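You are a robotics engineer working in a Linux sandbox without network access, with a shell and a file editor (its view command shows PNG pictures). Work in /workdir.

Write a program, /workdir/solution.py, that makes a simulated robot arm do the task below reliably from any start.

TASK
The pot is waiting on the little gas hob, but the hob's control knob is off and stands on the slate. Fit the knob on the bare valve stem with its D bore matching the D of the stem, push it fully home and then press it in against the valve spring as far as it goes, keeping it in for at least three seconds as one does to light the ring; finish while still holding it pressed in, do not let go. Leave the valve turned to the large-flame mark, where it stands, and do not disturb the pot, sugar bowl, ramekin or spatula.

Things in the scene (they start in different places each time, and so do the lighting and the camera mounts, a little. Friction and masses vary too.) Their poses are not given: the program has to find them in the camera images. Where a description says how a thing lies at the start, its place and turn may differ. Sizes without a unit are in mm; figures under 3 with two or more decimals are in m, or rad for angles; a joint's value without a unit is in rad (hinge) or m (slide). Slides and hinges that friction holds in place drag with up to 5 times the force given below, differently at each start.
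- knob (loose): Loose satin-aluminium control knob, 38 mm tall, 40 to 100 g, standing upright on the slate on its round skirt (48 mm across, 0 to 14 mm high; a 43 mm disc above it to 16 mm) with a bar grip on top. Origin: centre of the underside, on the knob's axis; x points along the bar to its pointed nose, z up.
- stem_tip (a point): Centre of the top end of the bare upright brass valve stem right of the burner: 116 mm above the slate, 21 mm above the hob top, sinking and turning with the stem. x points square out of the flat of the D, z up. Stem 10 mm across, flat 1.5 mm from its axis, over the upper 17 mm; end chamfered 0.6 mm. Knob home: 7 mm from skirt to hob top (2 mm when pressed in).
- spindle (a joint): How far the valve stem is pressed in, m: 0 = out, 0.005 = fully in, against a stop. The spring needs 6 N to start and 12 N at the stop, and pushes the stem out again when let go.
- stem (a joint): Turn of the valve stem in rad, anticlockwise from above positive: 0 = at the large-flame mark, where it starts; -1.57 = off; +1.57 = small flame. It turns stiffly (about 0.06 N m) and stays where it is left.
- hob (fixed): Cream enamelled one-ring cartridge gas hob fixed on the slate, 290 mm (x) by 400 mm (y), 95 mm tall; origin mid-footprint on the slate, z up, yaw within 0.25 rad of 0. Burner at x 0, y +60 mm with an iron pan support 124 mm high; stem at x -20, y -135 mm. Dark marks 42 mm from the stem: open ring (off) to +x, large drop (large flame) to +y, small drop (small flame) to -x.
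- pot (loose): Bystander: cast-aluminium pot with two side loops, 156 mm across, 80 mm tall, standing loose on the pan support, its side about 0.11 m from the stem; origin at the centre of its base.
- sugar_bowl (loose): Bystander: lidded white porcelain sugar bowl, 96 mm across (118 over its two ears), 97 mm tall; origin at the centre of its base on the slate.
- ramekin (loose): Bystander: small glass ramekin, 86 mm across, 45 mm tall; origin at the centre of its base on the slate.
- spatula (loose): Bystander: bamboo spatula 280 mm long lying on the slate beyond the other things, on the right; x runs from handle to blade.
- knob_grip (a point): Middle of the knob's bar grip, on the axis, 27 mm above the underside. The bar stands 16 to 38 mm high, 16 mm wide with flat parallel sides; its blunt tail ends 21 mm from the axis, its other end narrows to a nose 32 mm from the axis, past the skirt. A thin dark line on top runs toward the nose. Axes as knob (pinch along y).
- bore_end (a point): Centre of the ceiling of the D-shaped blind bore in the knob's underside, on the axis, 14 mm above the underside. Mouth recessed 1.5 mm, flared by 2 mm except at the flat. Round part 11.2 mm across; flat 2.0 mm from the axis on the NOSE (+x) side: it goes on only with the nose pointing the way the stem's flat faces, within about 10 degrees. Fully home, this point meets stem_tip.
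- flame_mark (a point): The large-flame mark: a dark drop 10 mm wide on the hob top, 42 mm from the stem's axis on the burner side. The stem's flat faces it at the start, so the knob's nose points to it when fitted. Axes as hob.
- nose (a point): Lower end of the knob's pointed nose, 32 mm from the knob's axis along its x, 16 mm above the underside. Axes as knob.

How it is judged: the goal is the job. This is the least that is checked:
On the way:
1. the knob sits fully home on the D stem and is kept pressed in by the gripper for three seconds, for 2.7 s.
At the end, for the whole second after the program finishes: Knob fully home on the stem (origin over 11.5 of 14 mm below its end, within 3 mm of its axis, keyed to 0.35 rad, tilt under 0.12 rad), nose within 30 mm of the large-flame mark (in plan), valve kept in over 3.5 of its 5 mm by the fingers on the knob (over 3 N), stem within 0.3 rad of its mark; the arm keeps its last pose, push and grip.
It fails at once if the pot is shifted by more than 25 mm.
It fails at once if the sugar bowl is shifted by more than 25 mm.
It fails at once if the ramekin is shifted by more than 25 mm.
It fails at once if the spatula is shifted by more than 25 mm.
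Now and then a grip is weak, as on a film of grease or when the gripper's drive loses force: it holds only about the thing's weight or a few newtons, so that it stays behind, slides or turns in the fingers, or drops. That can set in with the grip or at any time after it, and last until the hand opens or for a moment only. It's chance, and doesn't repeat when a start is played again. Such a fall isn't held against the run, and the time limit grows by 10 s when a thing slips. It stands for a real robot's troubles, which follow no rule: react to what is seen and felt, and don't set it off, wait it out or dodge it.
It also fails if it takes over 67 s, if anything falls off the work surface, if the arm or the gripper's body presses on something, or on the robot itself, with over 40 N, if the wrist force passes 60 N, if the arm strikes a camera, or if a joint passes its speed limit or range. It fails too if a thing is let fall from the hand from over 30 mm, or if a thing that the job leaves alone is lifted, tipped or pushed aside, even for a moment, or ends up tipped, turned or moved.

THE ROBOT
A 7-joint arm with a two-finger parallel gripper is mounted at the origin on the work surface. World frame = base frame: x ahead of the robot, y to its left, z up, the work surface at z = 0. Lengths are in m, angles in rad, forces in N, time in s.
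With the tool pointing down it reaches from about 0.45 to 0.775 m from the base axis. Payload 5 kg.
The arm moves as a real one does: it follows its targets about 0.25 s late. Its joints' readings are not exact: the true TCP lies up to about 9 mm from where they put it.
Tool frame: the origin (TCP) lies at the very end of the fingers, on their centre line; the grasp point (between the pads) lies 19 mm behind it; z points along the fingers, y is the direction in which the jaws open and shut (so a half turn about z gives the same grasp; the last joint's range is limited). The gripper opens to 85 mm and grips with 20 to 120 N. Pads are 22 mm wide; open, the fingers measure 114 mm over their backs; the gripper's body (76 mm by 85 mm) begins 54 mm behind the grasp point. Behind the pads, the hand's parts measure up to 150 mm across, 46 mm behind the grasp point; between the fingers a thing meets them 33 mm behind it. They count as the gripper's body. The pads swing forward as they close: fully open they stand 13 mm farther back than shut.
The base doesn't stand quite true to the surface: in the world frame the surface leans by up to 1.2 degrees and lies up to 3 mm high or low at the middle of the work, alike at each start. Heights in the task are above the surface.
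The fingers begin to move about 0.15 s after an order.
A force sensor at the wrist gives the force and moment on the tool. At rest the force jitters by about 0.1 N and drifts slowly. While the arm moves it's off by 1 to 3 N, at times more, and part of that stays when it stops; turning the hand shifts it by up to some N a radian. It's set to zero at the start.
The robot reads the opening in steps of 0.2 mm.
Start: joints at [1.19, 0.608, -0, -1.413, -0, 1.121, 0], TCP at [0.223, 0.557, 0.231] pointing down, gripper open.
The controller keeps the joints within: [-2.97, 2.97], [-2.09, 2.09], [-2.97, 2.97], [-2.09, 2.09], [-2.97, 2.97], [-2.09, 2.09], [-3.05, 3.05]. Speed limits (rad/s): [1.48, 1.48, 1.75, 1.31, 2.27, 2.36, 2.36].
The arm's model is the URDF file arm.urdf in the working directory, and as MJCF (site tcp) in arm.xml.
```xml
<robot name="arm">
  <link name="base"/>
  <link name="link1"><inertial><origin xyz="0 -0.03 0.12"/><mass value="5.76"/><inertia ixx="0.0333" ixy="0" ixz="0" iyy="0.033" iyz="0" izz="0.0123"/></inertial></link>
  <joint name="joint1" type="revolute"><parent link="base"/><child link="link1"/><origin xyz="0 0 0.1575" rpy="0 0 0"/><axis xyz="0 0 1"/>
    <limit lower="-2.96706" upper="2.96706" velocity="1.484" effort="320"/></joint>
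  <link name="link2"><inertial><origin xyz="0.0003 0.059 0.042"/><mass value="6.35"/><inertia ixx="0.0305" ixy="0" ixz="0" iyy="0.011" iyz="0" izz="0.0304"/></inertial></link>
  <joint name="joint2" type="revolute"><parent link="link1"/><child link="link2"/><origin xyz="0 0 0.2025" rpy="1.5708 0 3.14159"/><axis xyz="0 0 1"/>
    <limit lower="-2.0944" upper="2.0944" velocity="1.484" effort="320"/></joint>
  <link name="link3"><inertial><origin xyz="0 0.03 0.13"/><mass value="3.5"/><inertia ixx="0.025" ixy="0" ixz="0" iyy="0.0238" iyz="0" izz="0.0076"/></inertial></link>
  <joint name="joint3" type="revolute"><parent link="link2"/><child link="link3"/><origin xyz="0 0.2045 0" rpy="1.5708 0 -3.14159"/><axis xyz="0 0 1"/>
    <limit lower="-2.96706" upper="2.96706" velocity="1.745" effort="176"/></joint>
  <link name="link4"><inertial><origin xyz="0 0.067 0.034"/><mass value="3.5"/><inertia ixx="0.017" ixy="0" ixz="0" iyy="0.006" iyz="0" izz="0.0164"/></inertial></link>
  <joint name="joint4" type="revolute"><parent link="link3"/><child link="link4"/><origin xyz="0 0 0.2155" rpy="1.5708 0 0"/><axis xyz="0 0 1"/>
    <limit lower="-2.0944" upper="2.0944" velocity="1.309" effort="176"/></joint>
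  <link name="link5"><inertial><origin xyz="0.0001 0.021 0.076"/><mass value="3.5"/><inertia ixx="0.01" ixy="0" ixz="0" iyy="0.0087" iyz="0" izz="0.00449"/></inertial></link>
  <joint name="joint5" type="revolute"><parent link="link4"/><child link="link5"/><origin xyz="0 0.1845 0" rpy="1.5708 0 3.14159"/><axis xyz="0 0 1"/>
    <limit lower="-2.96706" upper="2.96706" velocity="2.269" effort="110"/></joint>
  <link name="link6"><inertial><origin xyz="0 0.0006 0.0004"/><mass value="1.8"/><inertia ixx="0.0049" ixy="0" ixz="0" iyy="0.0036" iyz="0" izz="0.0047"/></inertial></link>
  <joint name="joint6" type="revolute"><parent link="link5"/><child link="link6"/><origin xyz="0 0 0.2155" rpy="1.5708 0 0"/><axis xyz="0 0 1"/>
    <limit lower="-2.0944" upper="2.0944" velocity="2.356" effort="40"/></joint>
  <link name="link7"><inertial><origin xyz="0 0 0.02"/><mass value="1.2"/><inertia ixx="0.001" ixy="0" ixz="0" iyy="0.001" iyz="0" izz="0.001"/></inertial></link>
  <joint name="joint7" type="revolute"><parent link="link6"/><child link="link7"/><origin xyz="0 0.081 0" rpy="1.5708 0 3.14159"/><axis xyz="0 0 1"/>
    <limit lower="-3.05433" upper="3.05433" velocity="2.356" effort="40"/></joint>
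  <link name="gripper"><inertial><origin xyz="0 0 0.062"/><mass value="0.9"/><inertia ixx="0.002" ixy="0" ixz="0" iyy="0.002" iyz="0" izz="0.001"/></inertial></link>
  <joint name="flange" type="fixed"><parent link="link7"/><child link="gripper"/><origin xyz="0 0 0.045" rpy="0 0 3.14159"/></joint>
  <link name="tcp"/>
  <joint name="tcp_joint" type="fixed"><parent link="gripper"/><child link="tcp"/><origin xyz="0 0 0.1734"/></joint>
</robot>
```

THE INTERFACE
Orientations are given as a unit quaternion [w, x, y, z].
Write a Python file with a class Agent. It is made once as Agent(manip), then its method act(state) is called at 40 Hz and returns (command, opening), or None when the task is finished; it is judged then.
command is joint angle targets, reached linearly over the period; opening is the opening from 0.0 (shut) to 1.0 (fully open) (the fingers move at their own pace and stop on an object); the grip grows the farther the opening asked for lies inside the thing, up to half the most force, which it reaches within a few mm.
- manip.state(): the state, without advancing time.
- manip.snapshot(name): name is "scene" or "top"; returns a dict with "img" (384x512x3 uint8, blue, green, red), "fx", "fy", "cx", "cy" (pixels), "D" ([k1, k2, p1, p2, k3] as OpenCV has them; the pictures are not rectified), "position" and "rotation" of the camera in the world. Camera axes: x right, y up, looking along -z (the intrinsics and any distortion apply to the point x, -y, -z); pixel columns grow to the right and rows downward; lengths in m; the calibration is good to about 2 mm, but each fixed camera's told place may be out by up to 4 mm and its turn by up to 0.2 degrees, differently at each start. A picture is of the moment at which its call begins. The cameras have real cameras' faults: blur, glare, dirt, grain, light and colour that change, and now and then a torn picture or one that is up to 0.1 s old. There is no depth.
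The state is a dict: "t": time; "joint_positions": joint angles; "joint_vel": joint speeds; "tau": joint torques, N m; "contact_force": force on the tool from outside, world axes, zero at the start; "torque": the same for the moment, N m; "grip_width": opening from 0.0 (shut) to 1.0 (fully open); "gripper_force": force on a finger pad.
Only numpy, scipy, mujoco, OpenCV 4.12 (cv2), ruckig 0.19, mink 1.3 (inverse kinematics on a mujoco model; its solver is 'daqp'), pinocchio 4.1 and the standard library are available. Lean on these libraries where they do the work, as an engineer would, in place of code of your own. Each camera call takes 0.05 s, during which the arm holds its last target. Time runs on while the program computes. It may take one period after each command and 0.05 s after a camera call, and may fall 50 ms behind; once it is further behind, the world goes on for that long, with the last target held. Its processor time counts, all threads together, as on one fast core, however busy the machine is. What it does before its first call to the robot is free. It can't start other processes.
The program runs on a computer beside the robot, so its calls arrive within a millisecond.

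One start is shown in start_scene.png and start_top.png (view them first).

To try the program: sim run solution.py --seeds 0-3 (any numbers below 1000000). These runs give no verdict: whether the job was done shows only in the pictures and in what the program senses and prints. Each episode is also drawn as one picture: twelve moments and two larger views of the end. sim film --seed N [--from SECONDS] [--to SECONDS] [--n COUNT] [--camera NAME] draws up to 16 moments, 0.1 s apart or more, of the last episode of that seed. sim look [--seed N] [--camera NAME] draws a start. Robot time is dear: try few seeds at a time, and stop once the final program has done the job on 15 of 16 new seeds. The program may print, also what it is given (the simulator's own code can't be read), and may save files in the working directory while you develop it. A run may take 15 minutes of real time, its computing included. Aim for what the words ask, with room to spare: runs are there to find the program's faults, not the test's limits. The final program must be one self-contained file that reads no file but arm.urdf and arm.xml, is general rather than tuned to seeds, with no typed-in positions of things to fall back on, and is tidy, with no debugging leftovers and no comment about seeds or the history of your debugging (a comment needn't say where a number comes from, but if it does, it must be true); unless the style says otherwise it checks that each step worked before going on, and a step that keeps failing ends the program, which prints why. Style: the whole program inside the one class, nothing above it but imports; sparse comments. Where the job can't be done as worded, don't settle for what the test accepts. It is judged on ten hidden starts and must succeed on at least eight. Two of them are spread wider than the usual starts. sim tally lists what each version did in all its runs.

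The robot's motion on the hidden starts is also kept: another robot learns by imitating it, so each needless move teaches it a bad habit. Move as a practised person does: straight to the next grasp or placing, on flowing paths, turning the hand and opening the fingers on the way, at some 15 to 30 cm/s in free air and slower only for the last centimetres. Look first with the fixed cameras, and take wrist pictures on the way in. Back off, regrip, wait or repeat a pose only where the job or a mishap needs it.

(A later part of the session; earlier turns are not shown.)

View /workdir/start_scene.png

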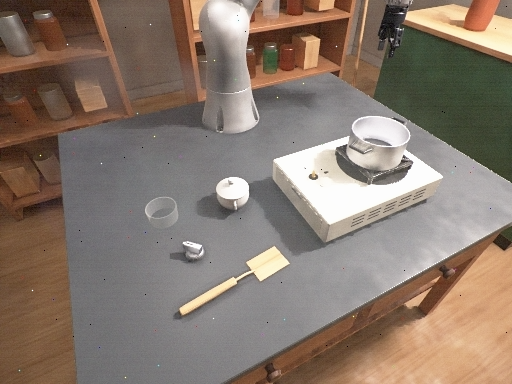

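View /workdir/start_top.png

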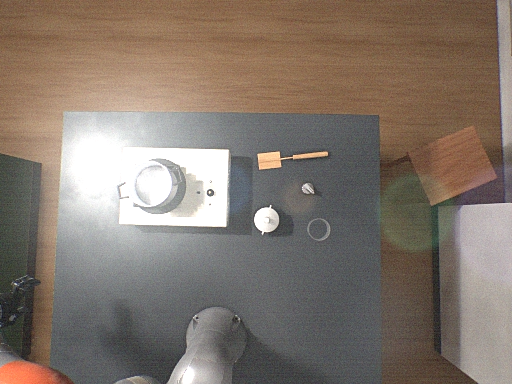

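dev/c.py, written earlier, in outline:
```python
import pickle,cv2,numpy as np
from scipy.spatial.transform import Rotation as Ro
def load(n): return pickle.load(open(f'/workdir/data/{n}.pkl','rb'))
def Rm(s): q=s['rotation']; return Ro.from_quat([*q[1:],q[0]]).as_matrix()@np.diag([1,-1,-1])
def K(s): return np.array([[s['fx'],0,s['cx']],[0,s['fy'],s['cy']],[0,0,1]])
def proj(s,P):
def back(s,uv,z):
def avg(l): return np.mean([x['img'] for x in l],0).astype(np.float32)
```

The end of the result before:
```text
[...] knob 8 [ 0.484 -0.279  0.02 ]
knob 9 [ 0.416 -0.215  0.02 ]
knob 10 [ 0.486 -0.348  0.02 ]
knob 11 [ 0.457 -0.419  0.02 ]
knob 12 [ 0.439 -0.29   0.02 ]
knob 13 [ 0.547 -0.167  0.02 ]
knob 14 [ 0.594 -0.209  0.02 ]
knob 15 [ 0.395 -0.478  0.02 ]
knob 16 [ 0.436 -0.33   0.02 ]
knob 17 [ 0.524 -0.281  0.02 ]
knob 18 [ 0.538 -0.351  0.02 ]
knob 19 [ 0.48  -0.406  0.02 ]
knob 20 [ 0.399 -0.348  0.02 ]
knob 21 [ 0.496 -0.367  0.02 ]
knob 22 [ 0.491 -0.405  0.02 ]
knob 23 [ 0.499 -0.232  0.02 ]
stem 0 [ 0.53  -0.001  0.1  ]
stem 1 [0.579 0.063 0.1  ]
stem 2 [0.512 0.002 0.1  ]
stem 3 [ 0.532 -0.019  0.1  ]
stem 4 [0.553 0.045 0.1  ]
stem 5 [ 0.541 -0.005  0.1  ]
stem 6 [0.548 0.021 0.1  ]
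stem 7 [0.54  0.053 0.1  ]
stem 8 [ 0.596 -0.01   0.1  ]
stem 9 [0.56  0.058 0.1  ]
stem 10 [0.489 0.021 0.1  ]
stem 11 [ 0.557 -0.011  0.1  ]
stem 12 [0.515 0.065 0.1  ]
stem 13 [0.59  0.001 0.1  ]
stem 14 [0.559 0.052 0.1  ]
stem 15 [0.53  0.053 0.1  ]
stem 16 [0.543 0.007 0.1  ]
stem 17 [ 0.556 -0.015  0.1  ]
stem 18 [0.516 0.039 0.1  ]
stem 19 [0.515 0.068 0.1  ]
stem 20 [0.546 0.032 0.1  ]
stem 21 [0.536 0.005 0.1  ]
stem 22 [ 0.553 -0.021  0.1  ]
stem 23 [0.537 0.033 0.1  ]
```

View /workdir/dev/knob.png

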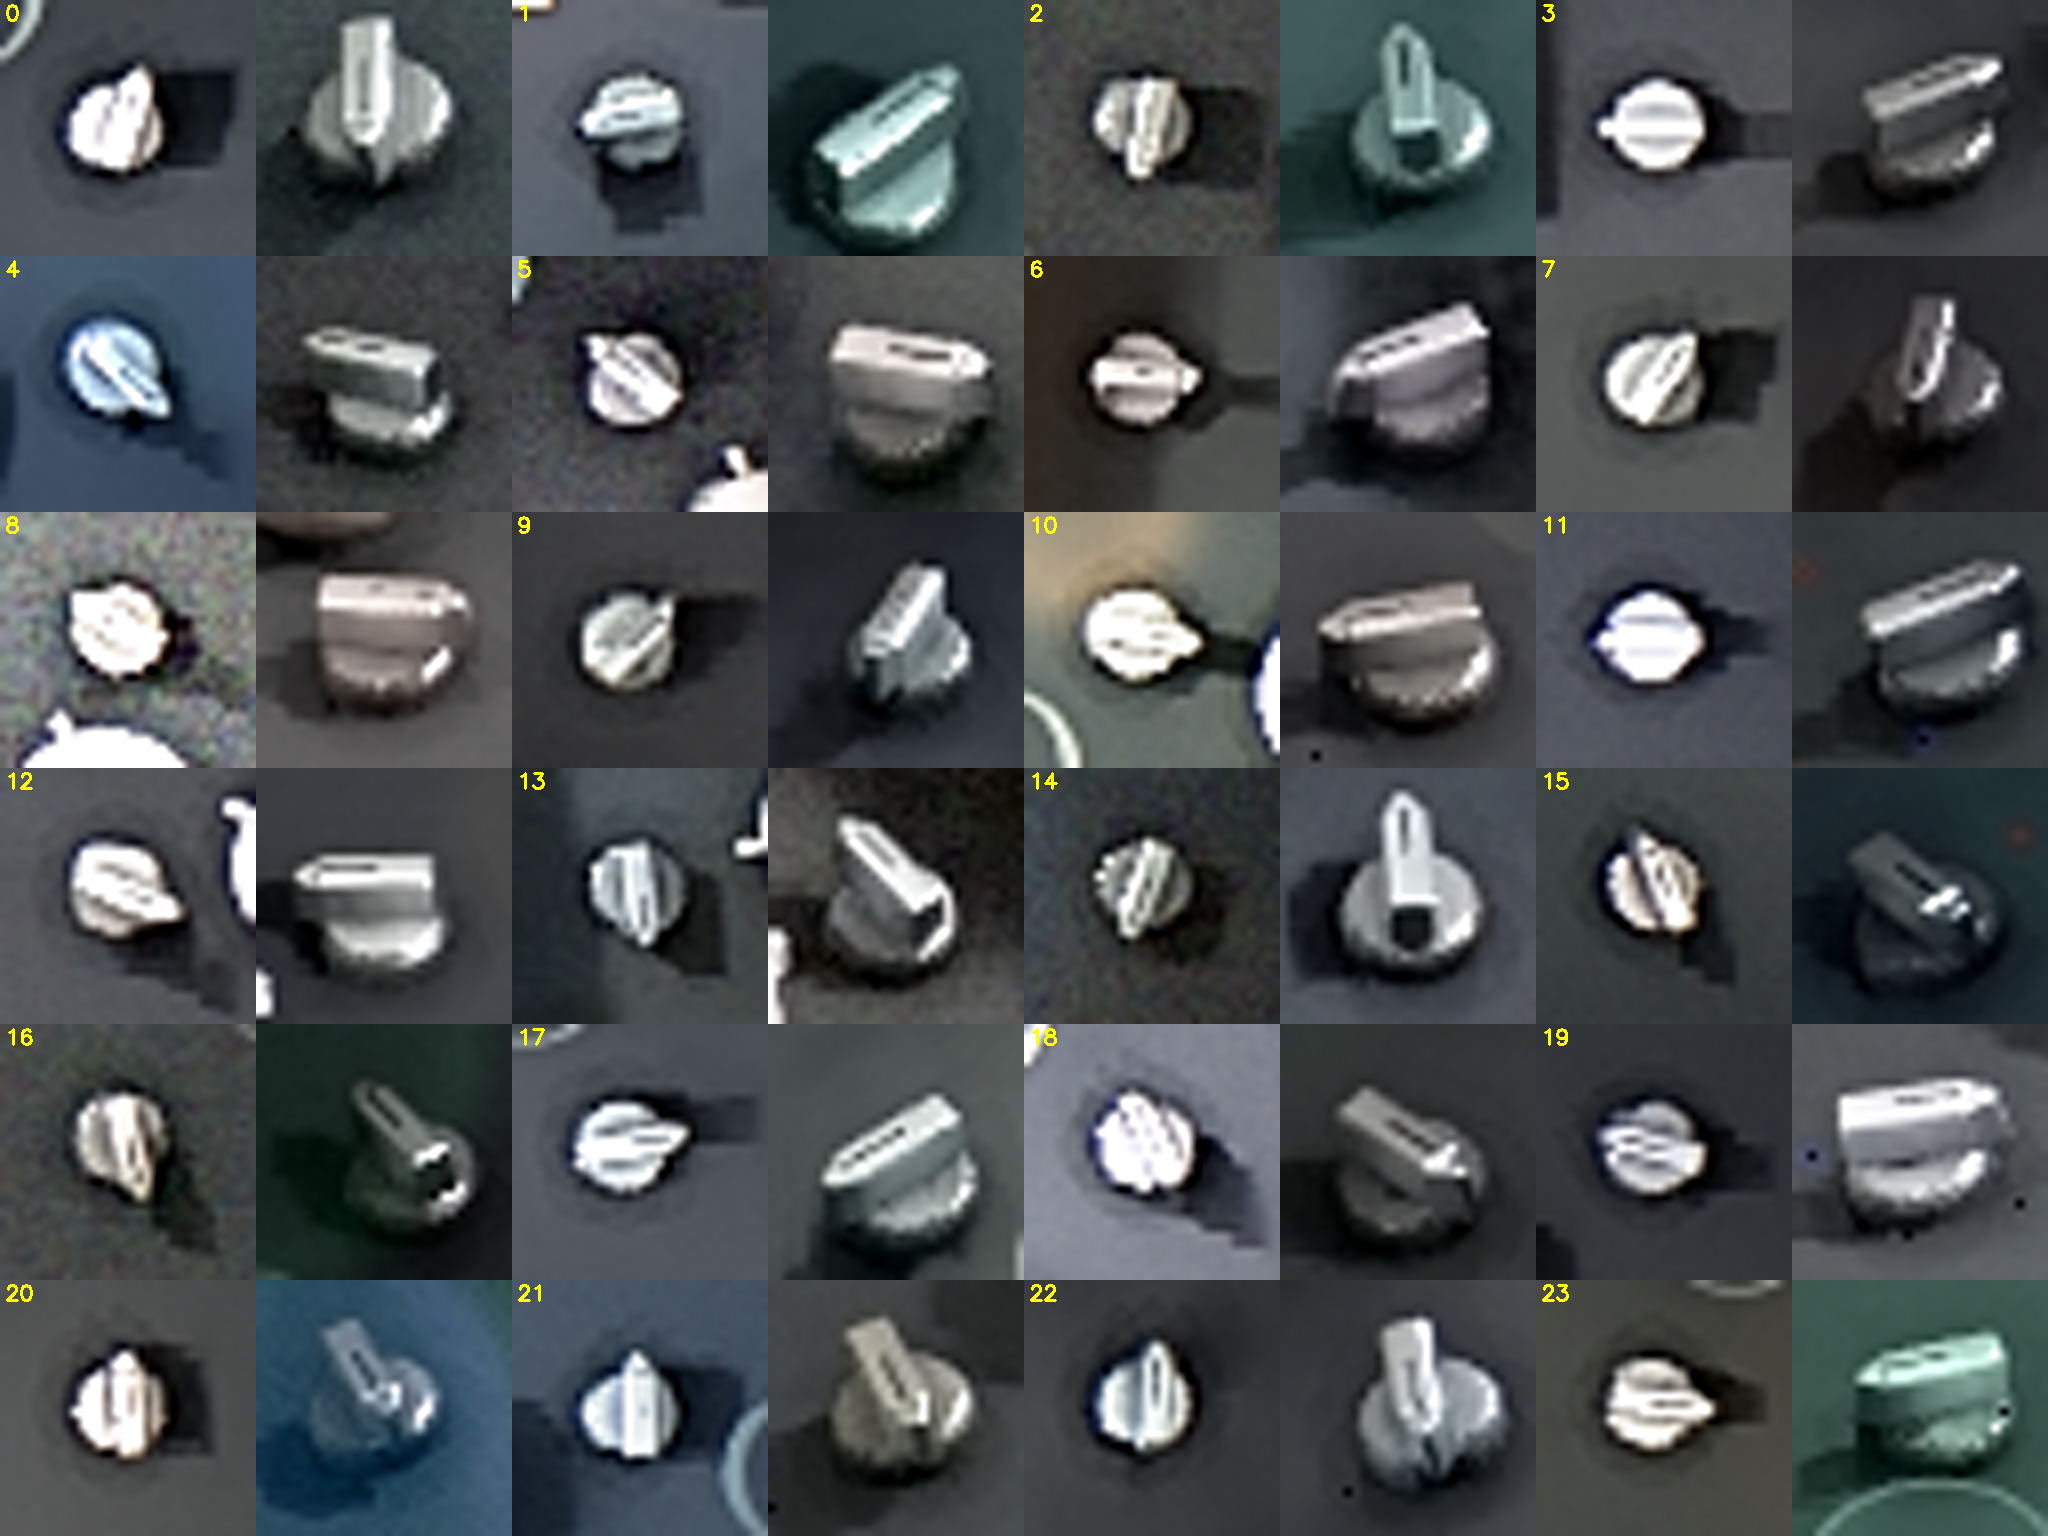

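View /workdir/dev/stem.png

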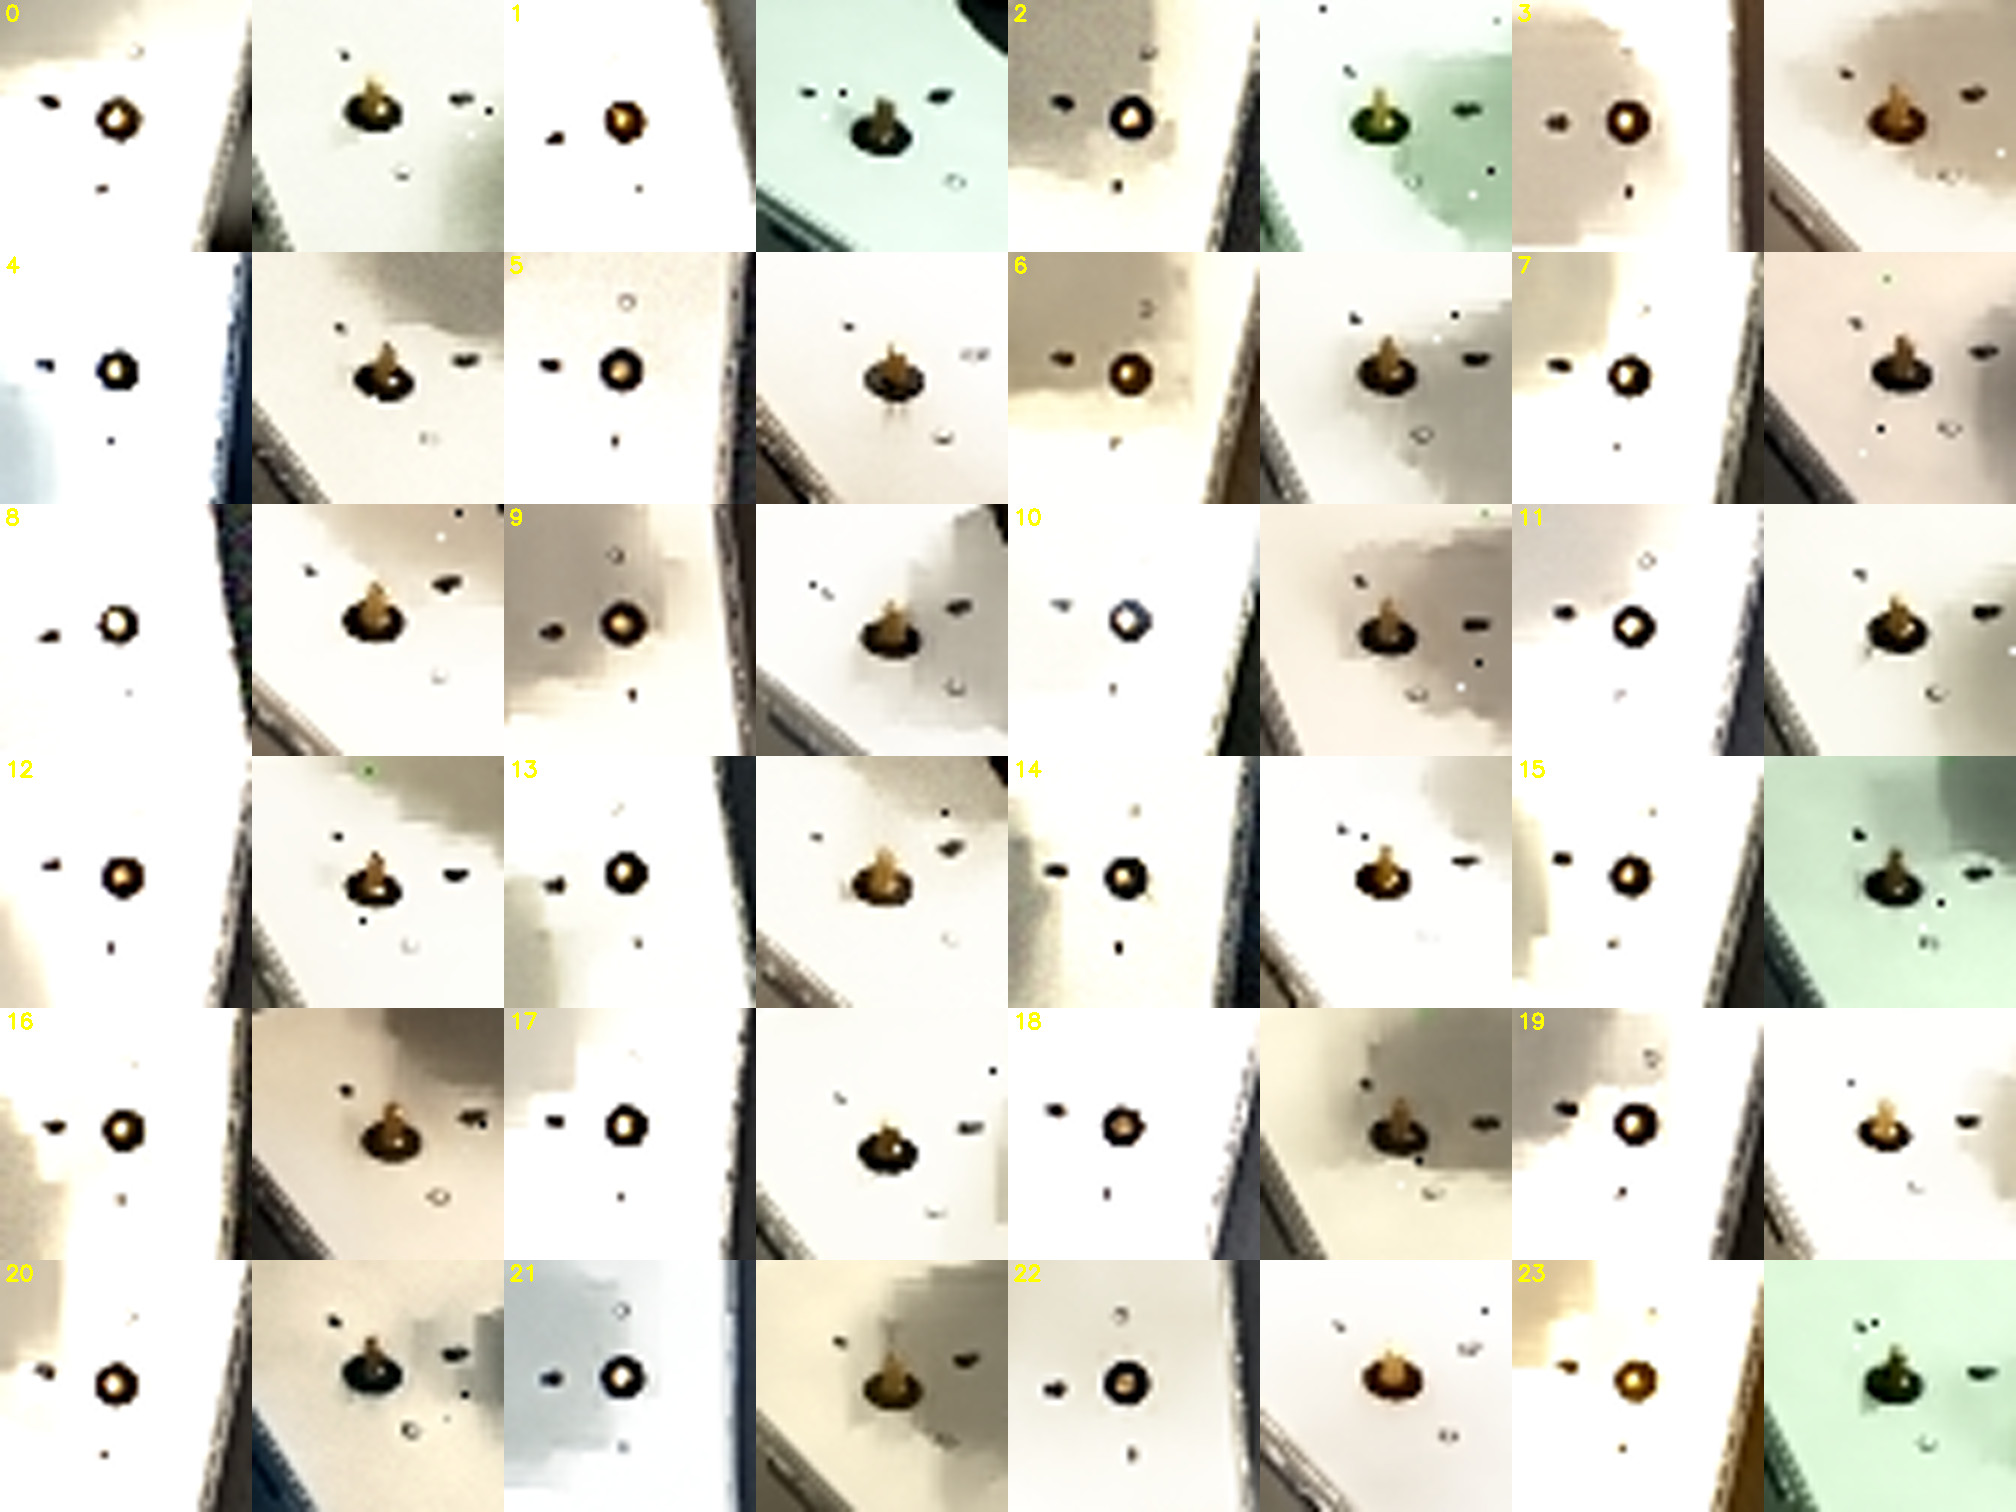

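```bash
cd /workdir; cat > dev/per.py <<'E'
import cv2
import numpy as np
from scipy.optimize import minimize
from scipy.spatial.transform import Rotation


class P:
    HOB_TOP = 0.095
    def view(self, shots):
        s = shots[0]
        img = np.sort(np.stack([x['img'].mean(2, dtype=np.float32) for x in shots]), 0)
        img = img[1:-1].mean(0) if len(shots) > 2 else img.mean(0)
        ring = np.ones((3, 3), np.uint8); ring[1, 1] = 0
        img = np.clip(img, cv2.erode(img, ring) - 10, cv2.dilate(img, ring) + 10)
        R = Rotation.from_quat(s['rotation'], scalar_first=True).as_matrix() * [1, -1, -1]
        return dict(img=img, R=R, p=np.array(s['position']), D=np.array(s['D']),
                    f=np.array([s['fx'], s['fy']]), c=np.array([s['cx'], s['cy']]))

    @staticmethod
    def project(cam, pts):
        q = (pts - cam['p']) @ cam['R']
        x, y = q[..., 0] / q[..., 2], q[..., 1] / q[..., 2]
        k1, k2, p1, p2, k3 = cam['D']
        r = x * x + y * y
        g = 1 + r * (k1 + r * (k2 + r * k3))
        return np.stack([x * g + 2 * p1 * x * y + p2 * (r + 2 * x * x),
                         y * g + 2 * p2 * x * y + p1 * (r + 2 * y * y)], -1) * cam['f'] + cam['c']

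    def sample(self, cam, pts, img=None):
        uv = self.project(cam, pts).astype(np.float32)
        flat = uv.reshape(-1, uv.shape[-2], 2)
        return cv2.remap(cam['img'] if img is None else img, flat, None, cv2.INTER_LINEAR, borderMode=cv2.BORDER_REPLICATE).reshape(uv.shape[:-1])

    @staticmethod
    def grid(xs, ys, z):
        x, y = np.meshgrid(xs, ys, indexing='ij')
        return np.stack([x, y, np.full_like(x, z)], -1)

    @staticmethod
    def rz(a):
        c, s = np.cos(a), np.sin(a)
        return np.array([[c, -s, 0], [s, c, 0], [0, 0, 1]])

    @staticmethod
    def peaks(score, n, apart):
        top = np.argwhere((score == cv2.dilate(score, np.ones((apart, apart), np.uint8))) & (score > 0))
        return sorted(map(tuple, top), key=lambda i: -score[i])[:n]

    def spots(self, cam, plan, cell, inner, outer, sign, rank):
        g = sign * np.log(self.sample(cam, plan) + 15)
        n = int(inner / cell) + 1
        k = (np.hypot(*np.mgrid[-n:n + 1, -n:n + 1]) * cell <= inner).astype(np.float32)
        middle = cv2.filter2D(g, -1, k / k.sum())
        g = cv2.GaussianBlur(g, (0, 0), 0.003 / cell)
        around = [np.roll(g, (round(outer / cell * np.cos(a)), round(outer / cell * np.sin(a))), (0, 1))
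                  for a in np.arange(12) * np.pi / 6]
        return middle - np.sort(around, 0)[-rank]

    def hob_edges(self, cam, stem, yaws):
        """Contrast along the outline of the hob top for each yaw, each edge free to shift a little."""
        s, d = np.meshgrid(np.linspace(0, 1, 24), np.arange(-8, 9) * 0.0015)
        o = np.zeros_like(s)
        edges = np.array([np.stack(e + (o,), -1) for e in (
            (-0.11 + 0.26 * s, -0.065 - d), (-0.125 - d, -0.05 + 0.3 * s), (0.165 + d, -0.05 + 0.3 * s))])
        g = np.log(self.sample(cam, np.array([edges @ self.rz(a).T + stem for a in yaws])) + 15)
        step = np.sqrt(np.maximum(g[:, :, :-3] - g[:, :, 3:], 0)).mean(-1)
        return (step.max(-1) ** 2).sum(-1)

    def collar(self, cam, guess):
        """Centre of the dark collar round the stem, as this camera sees it at the guessed height."""
        a = np.arange(36) * np.pi / 18
        out = np.stack([np.cos(a), np.sin(a), 0 * a], -1)
        sight = cam['p'] - guess
        if np.hypot(*sight[:2]) > 0.5 * sight[2]:
            out = out[out @ sight > -0.6 * np.hypot(*sight[:2])]
        r = np.arange(0.007, 0.021, 0.00025)
        c = guess.copy()
        for _ in range(4):
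            g = self.sample(cam, c + out[:, None] * r[:, None])
            lo, hi = g[:, :28].min(1), np.median(g[:, -14:], 1)
            dark = g < (lo + hi)[:, None] / 2
            edge = r[len(r) - 1 - np.argmax(dark[:, ::-1], 1)]
            A = np.c_[out[:, :2], np.ones(len(out))]
            w = np.ones(len(out))
            for _ in range(5):
                x = np.linalg.lstsq(A * w[:, None], edge * w, rcond=None)[0]
                w = 1 / np.hypot(1, (A @ x - edge) / 0.0007)
            c[:2] += x[:2]
        self.rad = x[2]
        return c

    @staticmethod
    def cross(cams, pts):
        A, b = np.zeros((3, 3)), np.zeros(3)
        for cam, p in zip(cams, pts):
            d = (p - cam['p']) / np.linalg.norm(p - cam['p'])
            M = np.eye(3) - np.outer(d, d)
            A, b = A + M, b + M @ p
        return np.linalg.solve(A, b)

    def find_hob(self, cams):
        cell = 0.0025
        plan = self.grid(np.arange(0.3, 0.82, cell), np.arange(-0.3, 0.35, cell), self.HOB_TOP)
        maps = [np.maximum(self.spots(c, plan, cell, 0.012, 0.023, -1, 3), 0) for c in cams]
        near = [cv2.dilate(m, np.ones((11, 11), np.uint8)) for m in maps]
        both = np.sqrt(maps[0] * (near[1] + 0.02)) + np.sqrt(maps[1] * (near[0] + 0.02))
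        yaws = np.arange(-0.45, 0.451, 0.03)
        best = (0, None, None)
        dbg=[]
        for i in self.peaks(both, 5, 15):
            fit = sum(self.hob_edges(c, plan[i], yaws) for c in cams)
            score = both[i] * (fit.max() - np.median(fit))
            dbg.append(round(float(score),2))
            if score > best[0]:
                best = (score, i, yaws[fit.argmax()])
        score, (i, j), yaw = best
        seen = []
        rr=[]
        for cam, m in zip(cams, maps):
            i0, j0 = max(i - 6, 0), max(j - 6, 0)
            m = m[i0:i + 7, j0:j + 7]
            a, b = np.unravel_index(m.argmax(), m.shape)
            seen.append(self.collar(cam, plan[i0 + a, j0 + b])); rr.append(self.rad)
        yaws = yaw + np.arange(-0.04, 0.041, 0.004)
        f=[self.hob_edges(c, p, yaws) for c, p in zip(cams, seen)]
        yaw = yaws[sum(f).argmax()]
        self.dbg=(dbg,np.round(rr,4),[round(yaws[x.argmax()],3) for x in f])
        return seen, yaw

    def knob_faces(self):
        """The knob's faces as (corners, outward normal, shade), in drawing order."""
        def ring(r, z, a):
            return np.stack([r * np.cos(a), r * np.sin(a), np.full_like(a, z)], -1)
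        up = np.array([0, 0, 1.0])
        faces = []
        for k in range(8):
            a = (k + np.linspace(0, 1, 4)) * np.pi / 4
            for b in zip(a, a[1:]):
                b = np.array(b)
                faces.append((np.r_[ring(24, 0, b), ring(24, 13, b[::-1])], ring(1, 0, b.mean(keepdims=True))[0], 1 + k))
        for k in range(8):
            a = (k + np.linspace(0, 1, 4)) * np.pi / 4
            faces.append((np.r_[ring(24, 13, a), ring(20, 15, a[::-1])], up, 9 + k // 2))
        for k in range(2):
            faces.append((ring(21, 16, (k + np.linspace(0, 1, 13)) * np.pi), up, 13 + k))
        bar = np.array([(-21, -8), (19, -8), (32, 0), (19, 8), (-21, 8)], float)
        for k, (a, b) in enumerate(zip(bar, np.roll(bar, -1, 0))):
            faces.append((np.array([[*a, 16], [*b, 16], [*b, 37], [*a, 37]]), np.array([b[1] - a[1], a[0] - b[0], 0]), 15 + k))
        faces.append((np.c_[bar, np.full(5, 37.5)], up, 20))
        faces.append((np.array([(3, -1.2, 38), (23, -1.2, 38), (23, 1.2, 38), (3, 1.2, 38)]), up, 21))
        self.corners = np.concatenate([f[0] for f in faces]) / 1000
        self.ends = np.cumsum([0] + [len(f[0]) for f in faces])
        self.normals = np.array([f[1] for f in faces])
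        self.shades = [f[2] for f in faces]

    def knob_basis(self, cam, pos, R, corner, size):
        up = 4
        uv = (self.project(cam, self.corners @ R.T + pos) - corner + 0.5) * up - 0.5
        uv = np.round(uv * 16).astype(np.int32)
        label = np.zeros((size * up, size * up), np.uint8)
        for k in np.flatnonzero(self.normals @ (R.T @ (cam['p'] - pos)) > 0):
            cv2.fillPoly(label, [uv[self.ends[k]:self.ends[k + 1]]], self.shades[k], cv2.LINE_8, 4)
        cell = np.arange(size * up) // up
        pixel = (cell[:, None] * size + cell) * 22
        cover = np.bincount((pixel + label).ravel(), minlength=size * size * 22).astype(np.float32) / up ** 2
        return cv2.GaussianBlur(cover.reshape(size, size, 22), (3, 3), 0.5).reshape(-1, 22)

    def knob_misfit(self, cam, pos, R, reach=0):
        """Share of the picture's variance round pos that a knob there leaves unexplained, whatever the shading."""
        centre = pos + R[:, 2] * 0.018
        half = int(0.042 * cam['f'][0] / np.linalg.norm(centre - cam['p'])) + 2
        size = 2 * half + 1
        corner = np.round(self.project(cam, centre)).astype(int) - half
        B = self.knob_basis(cam, pos, R, corner, size)
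        patch = cv2.getRectSubPix(cam['img'], (size + 2 * reach,) * 2, tuple((corner + half).astype(float)))
        Y = np.lib.stride_tricks.sliding_window_view(patch, (size, size)).reshape(-1, size * size)
        return B,Y,corner
E
cat > dev/t1.py <<'E'
import sys,time; sys.path.insert(0,'dev')
from c import *; from per import P
np.set_printoptions(precision=4,suppress=True,linewidth=200)
p=P(); Z=[]
for n in range(24):
    d=load(n); t=time.process_time(); cams=[p.view(d[c][:4]) for c in('top','scene')]; t1=time.process_time()
    seen,yaw=p.find_hob(cams); X=p.cross(cams,seen); Z.append(X)
    print(n,X,(seen[0]-seen[1])[:2]*1000,round(yaw,3),p.dbg,round(np.linalg.norm(seen[0]-back(d['top'][0],ST[n],.095)),3),round(t1-t,2),round(time.process_time()-t1,2))
Z=np.array(Z); print(Z.mean(0),Z.std(0))
E
OMP_NUM_THREADS=1 python dev/t1.py
```

```text
0 [ 0.5306 -0.0015  0.1075] [14.1488 -3.1618] -0.248 ([2.44, 0.01, 0.01, 0.01, 0.01], array([0.0129, 0.0135]), [np.float64(-0.248), np.float64(-0.24)]) 0.003 0.05 0.04
1 [0.5791 0.0643 0.0921] [-1.009  5.348] 0.224 ([3.97, 0.02, 0.02, 0.04, 0.04], array([0.0125, 0.0138]), [np.float64(0.22), np.float64(0.236)]) 0.002 0.04 0.03
2 [0.5145 0.0005 0.103 ] [ 9.4465 -2.8133] -0.202 ([6.06, 0.04, 0.03, 0.87, 0.06], array([0.0134, 0.0139]), [np.float64(-0.202), np.float64(-0.198)]) 0.003 0.04 0.03
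3 [ 0.5329 -0.0145  0.099 ] [ 3.4962 -3.5107] 0.042 ([4.75, 0.02, 0.59, 0.02, 0.02], array([0.0134, 0.0138]), [np.float64(0.042), np.float64(0.046)]) 0.004 0.05 0.03
4 [0.5548 0.0477 0.0991] [ 4.5922 -1.6958] -0.112 ([2.58, 0.05, 0.01, 0.04, 0.01], array([0.0123, 0.0138]), [np.float64(-0.112), np.float64(-0.104)]) 0.004 0.04 0.03
5 [ 0.5444 -0.0006  0.0982] [ 1.7936 -4.1378] -0.06 ([4.6, 0.05, 0.01, 0.02, 0.04], array([0.0131, 0.014 ]), [np.float64(-0.06), np.float64(-0.06)]) 0.004 0.05 0.04
6 [0.5482 0.0214 0.1021] [ 6.8648 -4.9499] -0.214 ([5.53, 0.02, 0.03, 0.85, 0.01], array([0.0134, 0.0138]), [np.float64(-0.214), np.float64(-0.202)]) 0.0 0.04 0.03
7 [0.5397 0.0569 0.101 ] [ 4.9107 -6.6736] -0.138 ([5.65, 0.03, 0.02, 0.02, 0.03], array([0.0127, 0.014 ]), [np.float64(-0.142), np.float64(-0.134)]) 0.003 0.04 0.03
8 [ 0.5963 -0.0098  0.1057] [12.368  -2.6369] 0.138 ([2.7, 0.03, 0.08, 0.05, 0.01], array([0.012 , 0.0133]), [np.float64(0.134), np.float64(0.146)]) 0.003 0.04 0.03
9 [0.5622 0.0618 0.0936] [-2.2994 -0.6681] 0.142 ([6.75, 0.07, 0.04, 0.06, 0.02], array([0.0134, 0.0136]), [np.float64(0.138), np.float64(0.146)]) 0.002 0.04 0.03
10 [0.4929 0.0221 0.0971] [ 2.402  -0.5333] -0.232 ([1.42, 0.01, 0.13, 0.01, 0.01], array([0.0126, 0.0138]), [np.float64(-0.236), np.float64(-0.232)]) 0.004 0.04 0.03
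11 [ 0.5574 -0.0094  0.0993] [ 2.7313 -5.1798] -0.176 ([7.05, 0.02, 0.01, 0.01, 0.27], array([0.0128, 0.0136]), [np.float64(-0.184), np.float64(-0.172)]) 0.001 0.04 0.03
12 [0.5159 0.0656 0.0947] [0.4616 1.7108] -0.162 ([3.68, 0.04, 0.39, 0.04, 0.01], array([0.0127, 0.0135]), [np.float64(-0.162), np.float64(-0.154)]) 0.001 0.04 0.03
13 [0.5932 0.0016 0.0981] [ 3.3353 -1.2666] 0.184 ([4.07, 0.04, 0.03, 0.02, 0.01], array([0.013 , 0.0136]), [np.float64(0.18), np.float64(0.188)]) 0.003 0.04 0.03
14 [0.5584 0.0525 0.1012] [ 7.842  -0.5562] -0.116 ([2.94, 0.01, 0.01, 0.01, 0.02], array([0.0133, 0.013 ]), [np.float64(-0.116), np.float64(-0.112)]) 0.003 0.04 0.03
15 [0.5315 0.0558 0.0969] [2.8274 0.178 ] -0.228 ([4.38, 0.0, 0.02, 0.01, 0.01], array([0.0126, 0.014 ]), [np.float64(-0.228), np.float64(-0.228)]) 0.003 0.04 0.03
16 [0.545  0.0092 0.0953] [-2.3591 -5.8214] -0.078 ([2.23, 0.01, 0.01, 0.01, 0.01], array([0.013, 0.014]), [np.float64(-0.082), np.float64(-0.074)]) 0.001 0.04 0.03
17 [ 0.559  -0.0135  0.091 ] [-3.4428  3.174 ] -0.064 ([7.6, 0.05, 0.01, 0.05, 0.02], array([0.0128, 0.0135]), [np.float64(-0.068), np.float64(-0.056)]) 0.003 0.04 0.03
18 [0.5186 0.0456 0.0953] [-0.137  -1.0852] -0.21 ([4.02, 0.03, 0.02, 0.01, 0.4], array([0.0123, 0.014 ]), [np.float64(-0.206), np.float64(-0.21)]) 0.006 0.04 0.03
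19 [0.5185 0.0655 0.1027] [ 9.588  -2.3302] -0.214 ([3.81, 0.02, 0.01, 0.01, 0.02], array([0.0133, 0.0127]), [np.float64(-0.214), np.float64(-0.214)]) 0.004 0.04 0.03
20 [0.543  0.0333 0.104 ] [11.5401 -0.8932] -0.206 ([3.5, 0.01, 0.02, 0.0, 0.01], array([0.0128, 0.0144]), [np.float64(-0.206), np.float64(-0.206)]) 0.004 0.04 0.03
21 [0.5397 0.0079 0.0974] [ 1.9262 -2.0592] 0.008 ([6.42, 0.02, 0.03, 0.03, 0.01], array([0.0132, 0.0139]), [np.float64(0.004), np.float64(0.016)]) 0.004 0.04 0.03
22 [ 0.5535 -0.0179  0.1009] [ 5.1499 -4.704 ] 0.074 ([4.71, 0.05, 0.03, 0.06, 0.01], array([0.0134, 0.0136]), [np.float64(0.074), np.float64(0.07)]) 0.003 0.04 0.03
23 [0.5385 0.0325 0.1016] [ 5.6214 -6.2026] -0.194 ([5.46, 0.6, 0.03, 0.01, 0.02], array([0.0128, 0.0137]), [np.float64(-0.194), np.float64(-0.194)]) 0.001 0.04 0.03
[0.5445 0.024  0.099 ] [0.0238 0.0291 0.0041]
```

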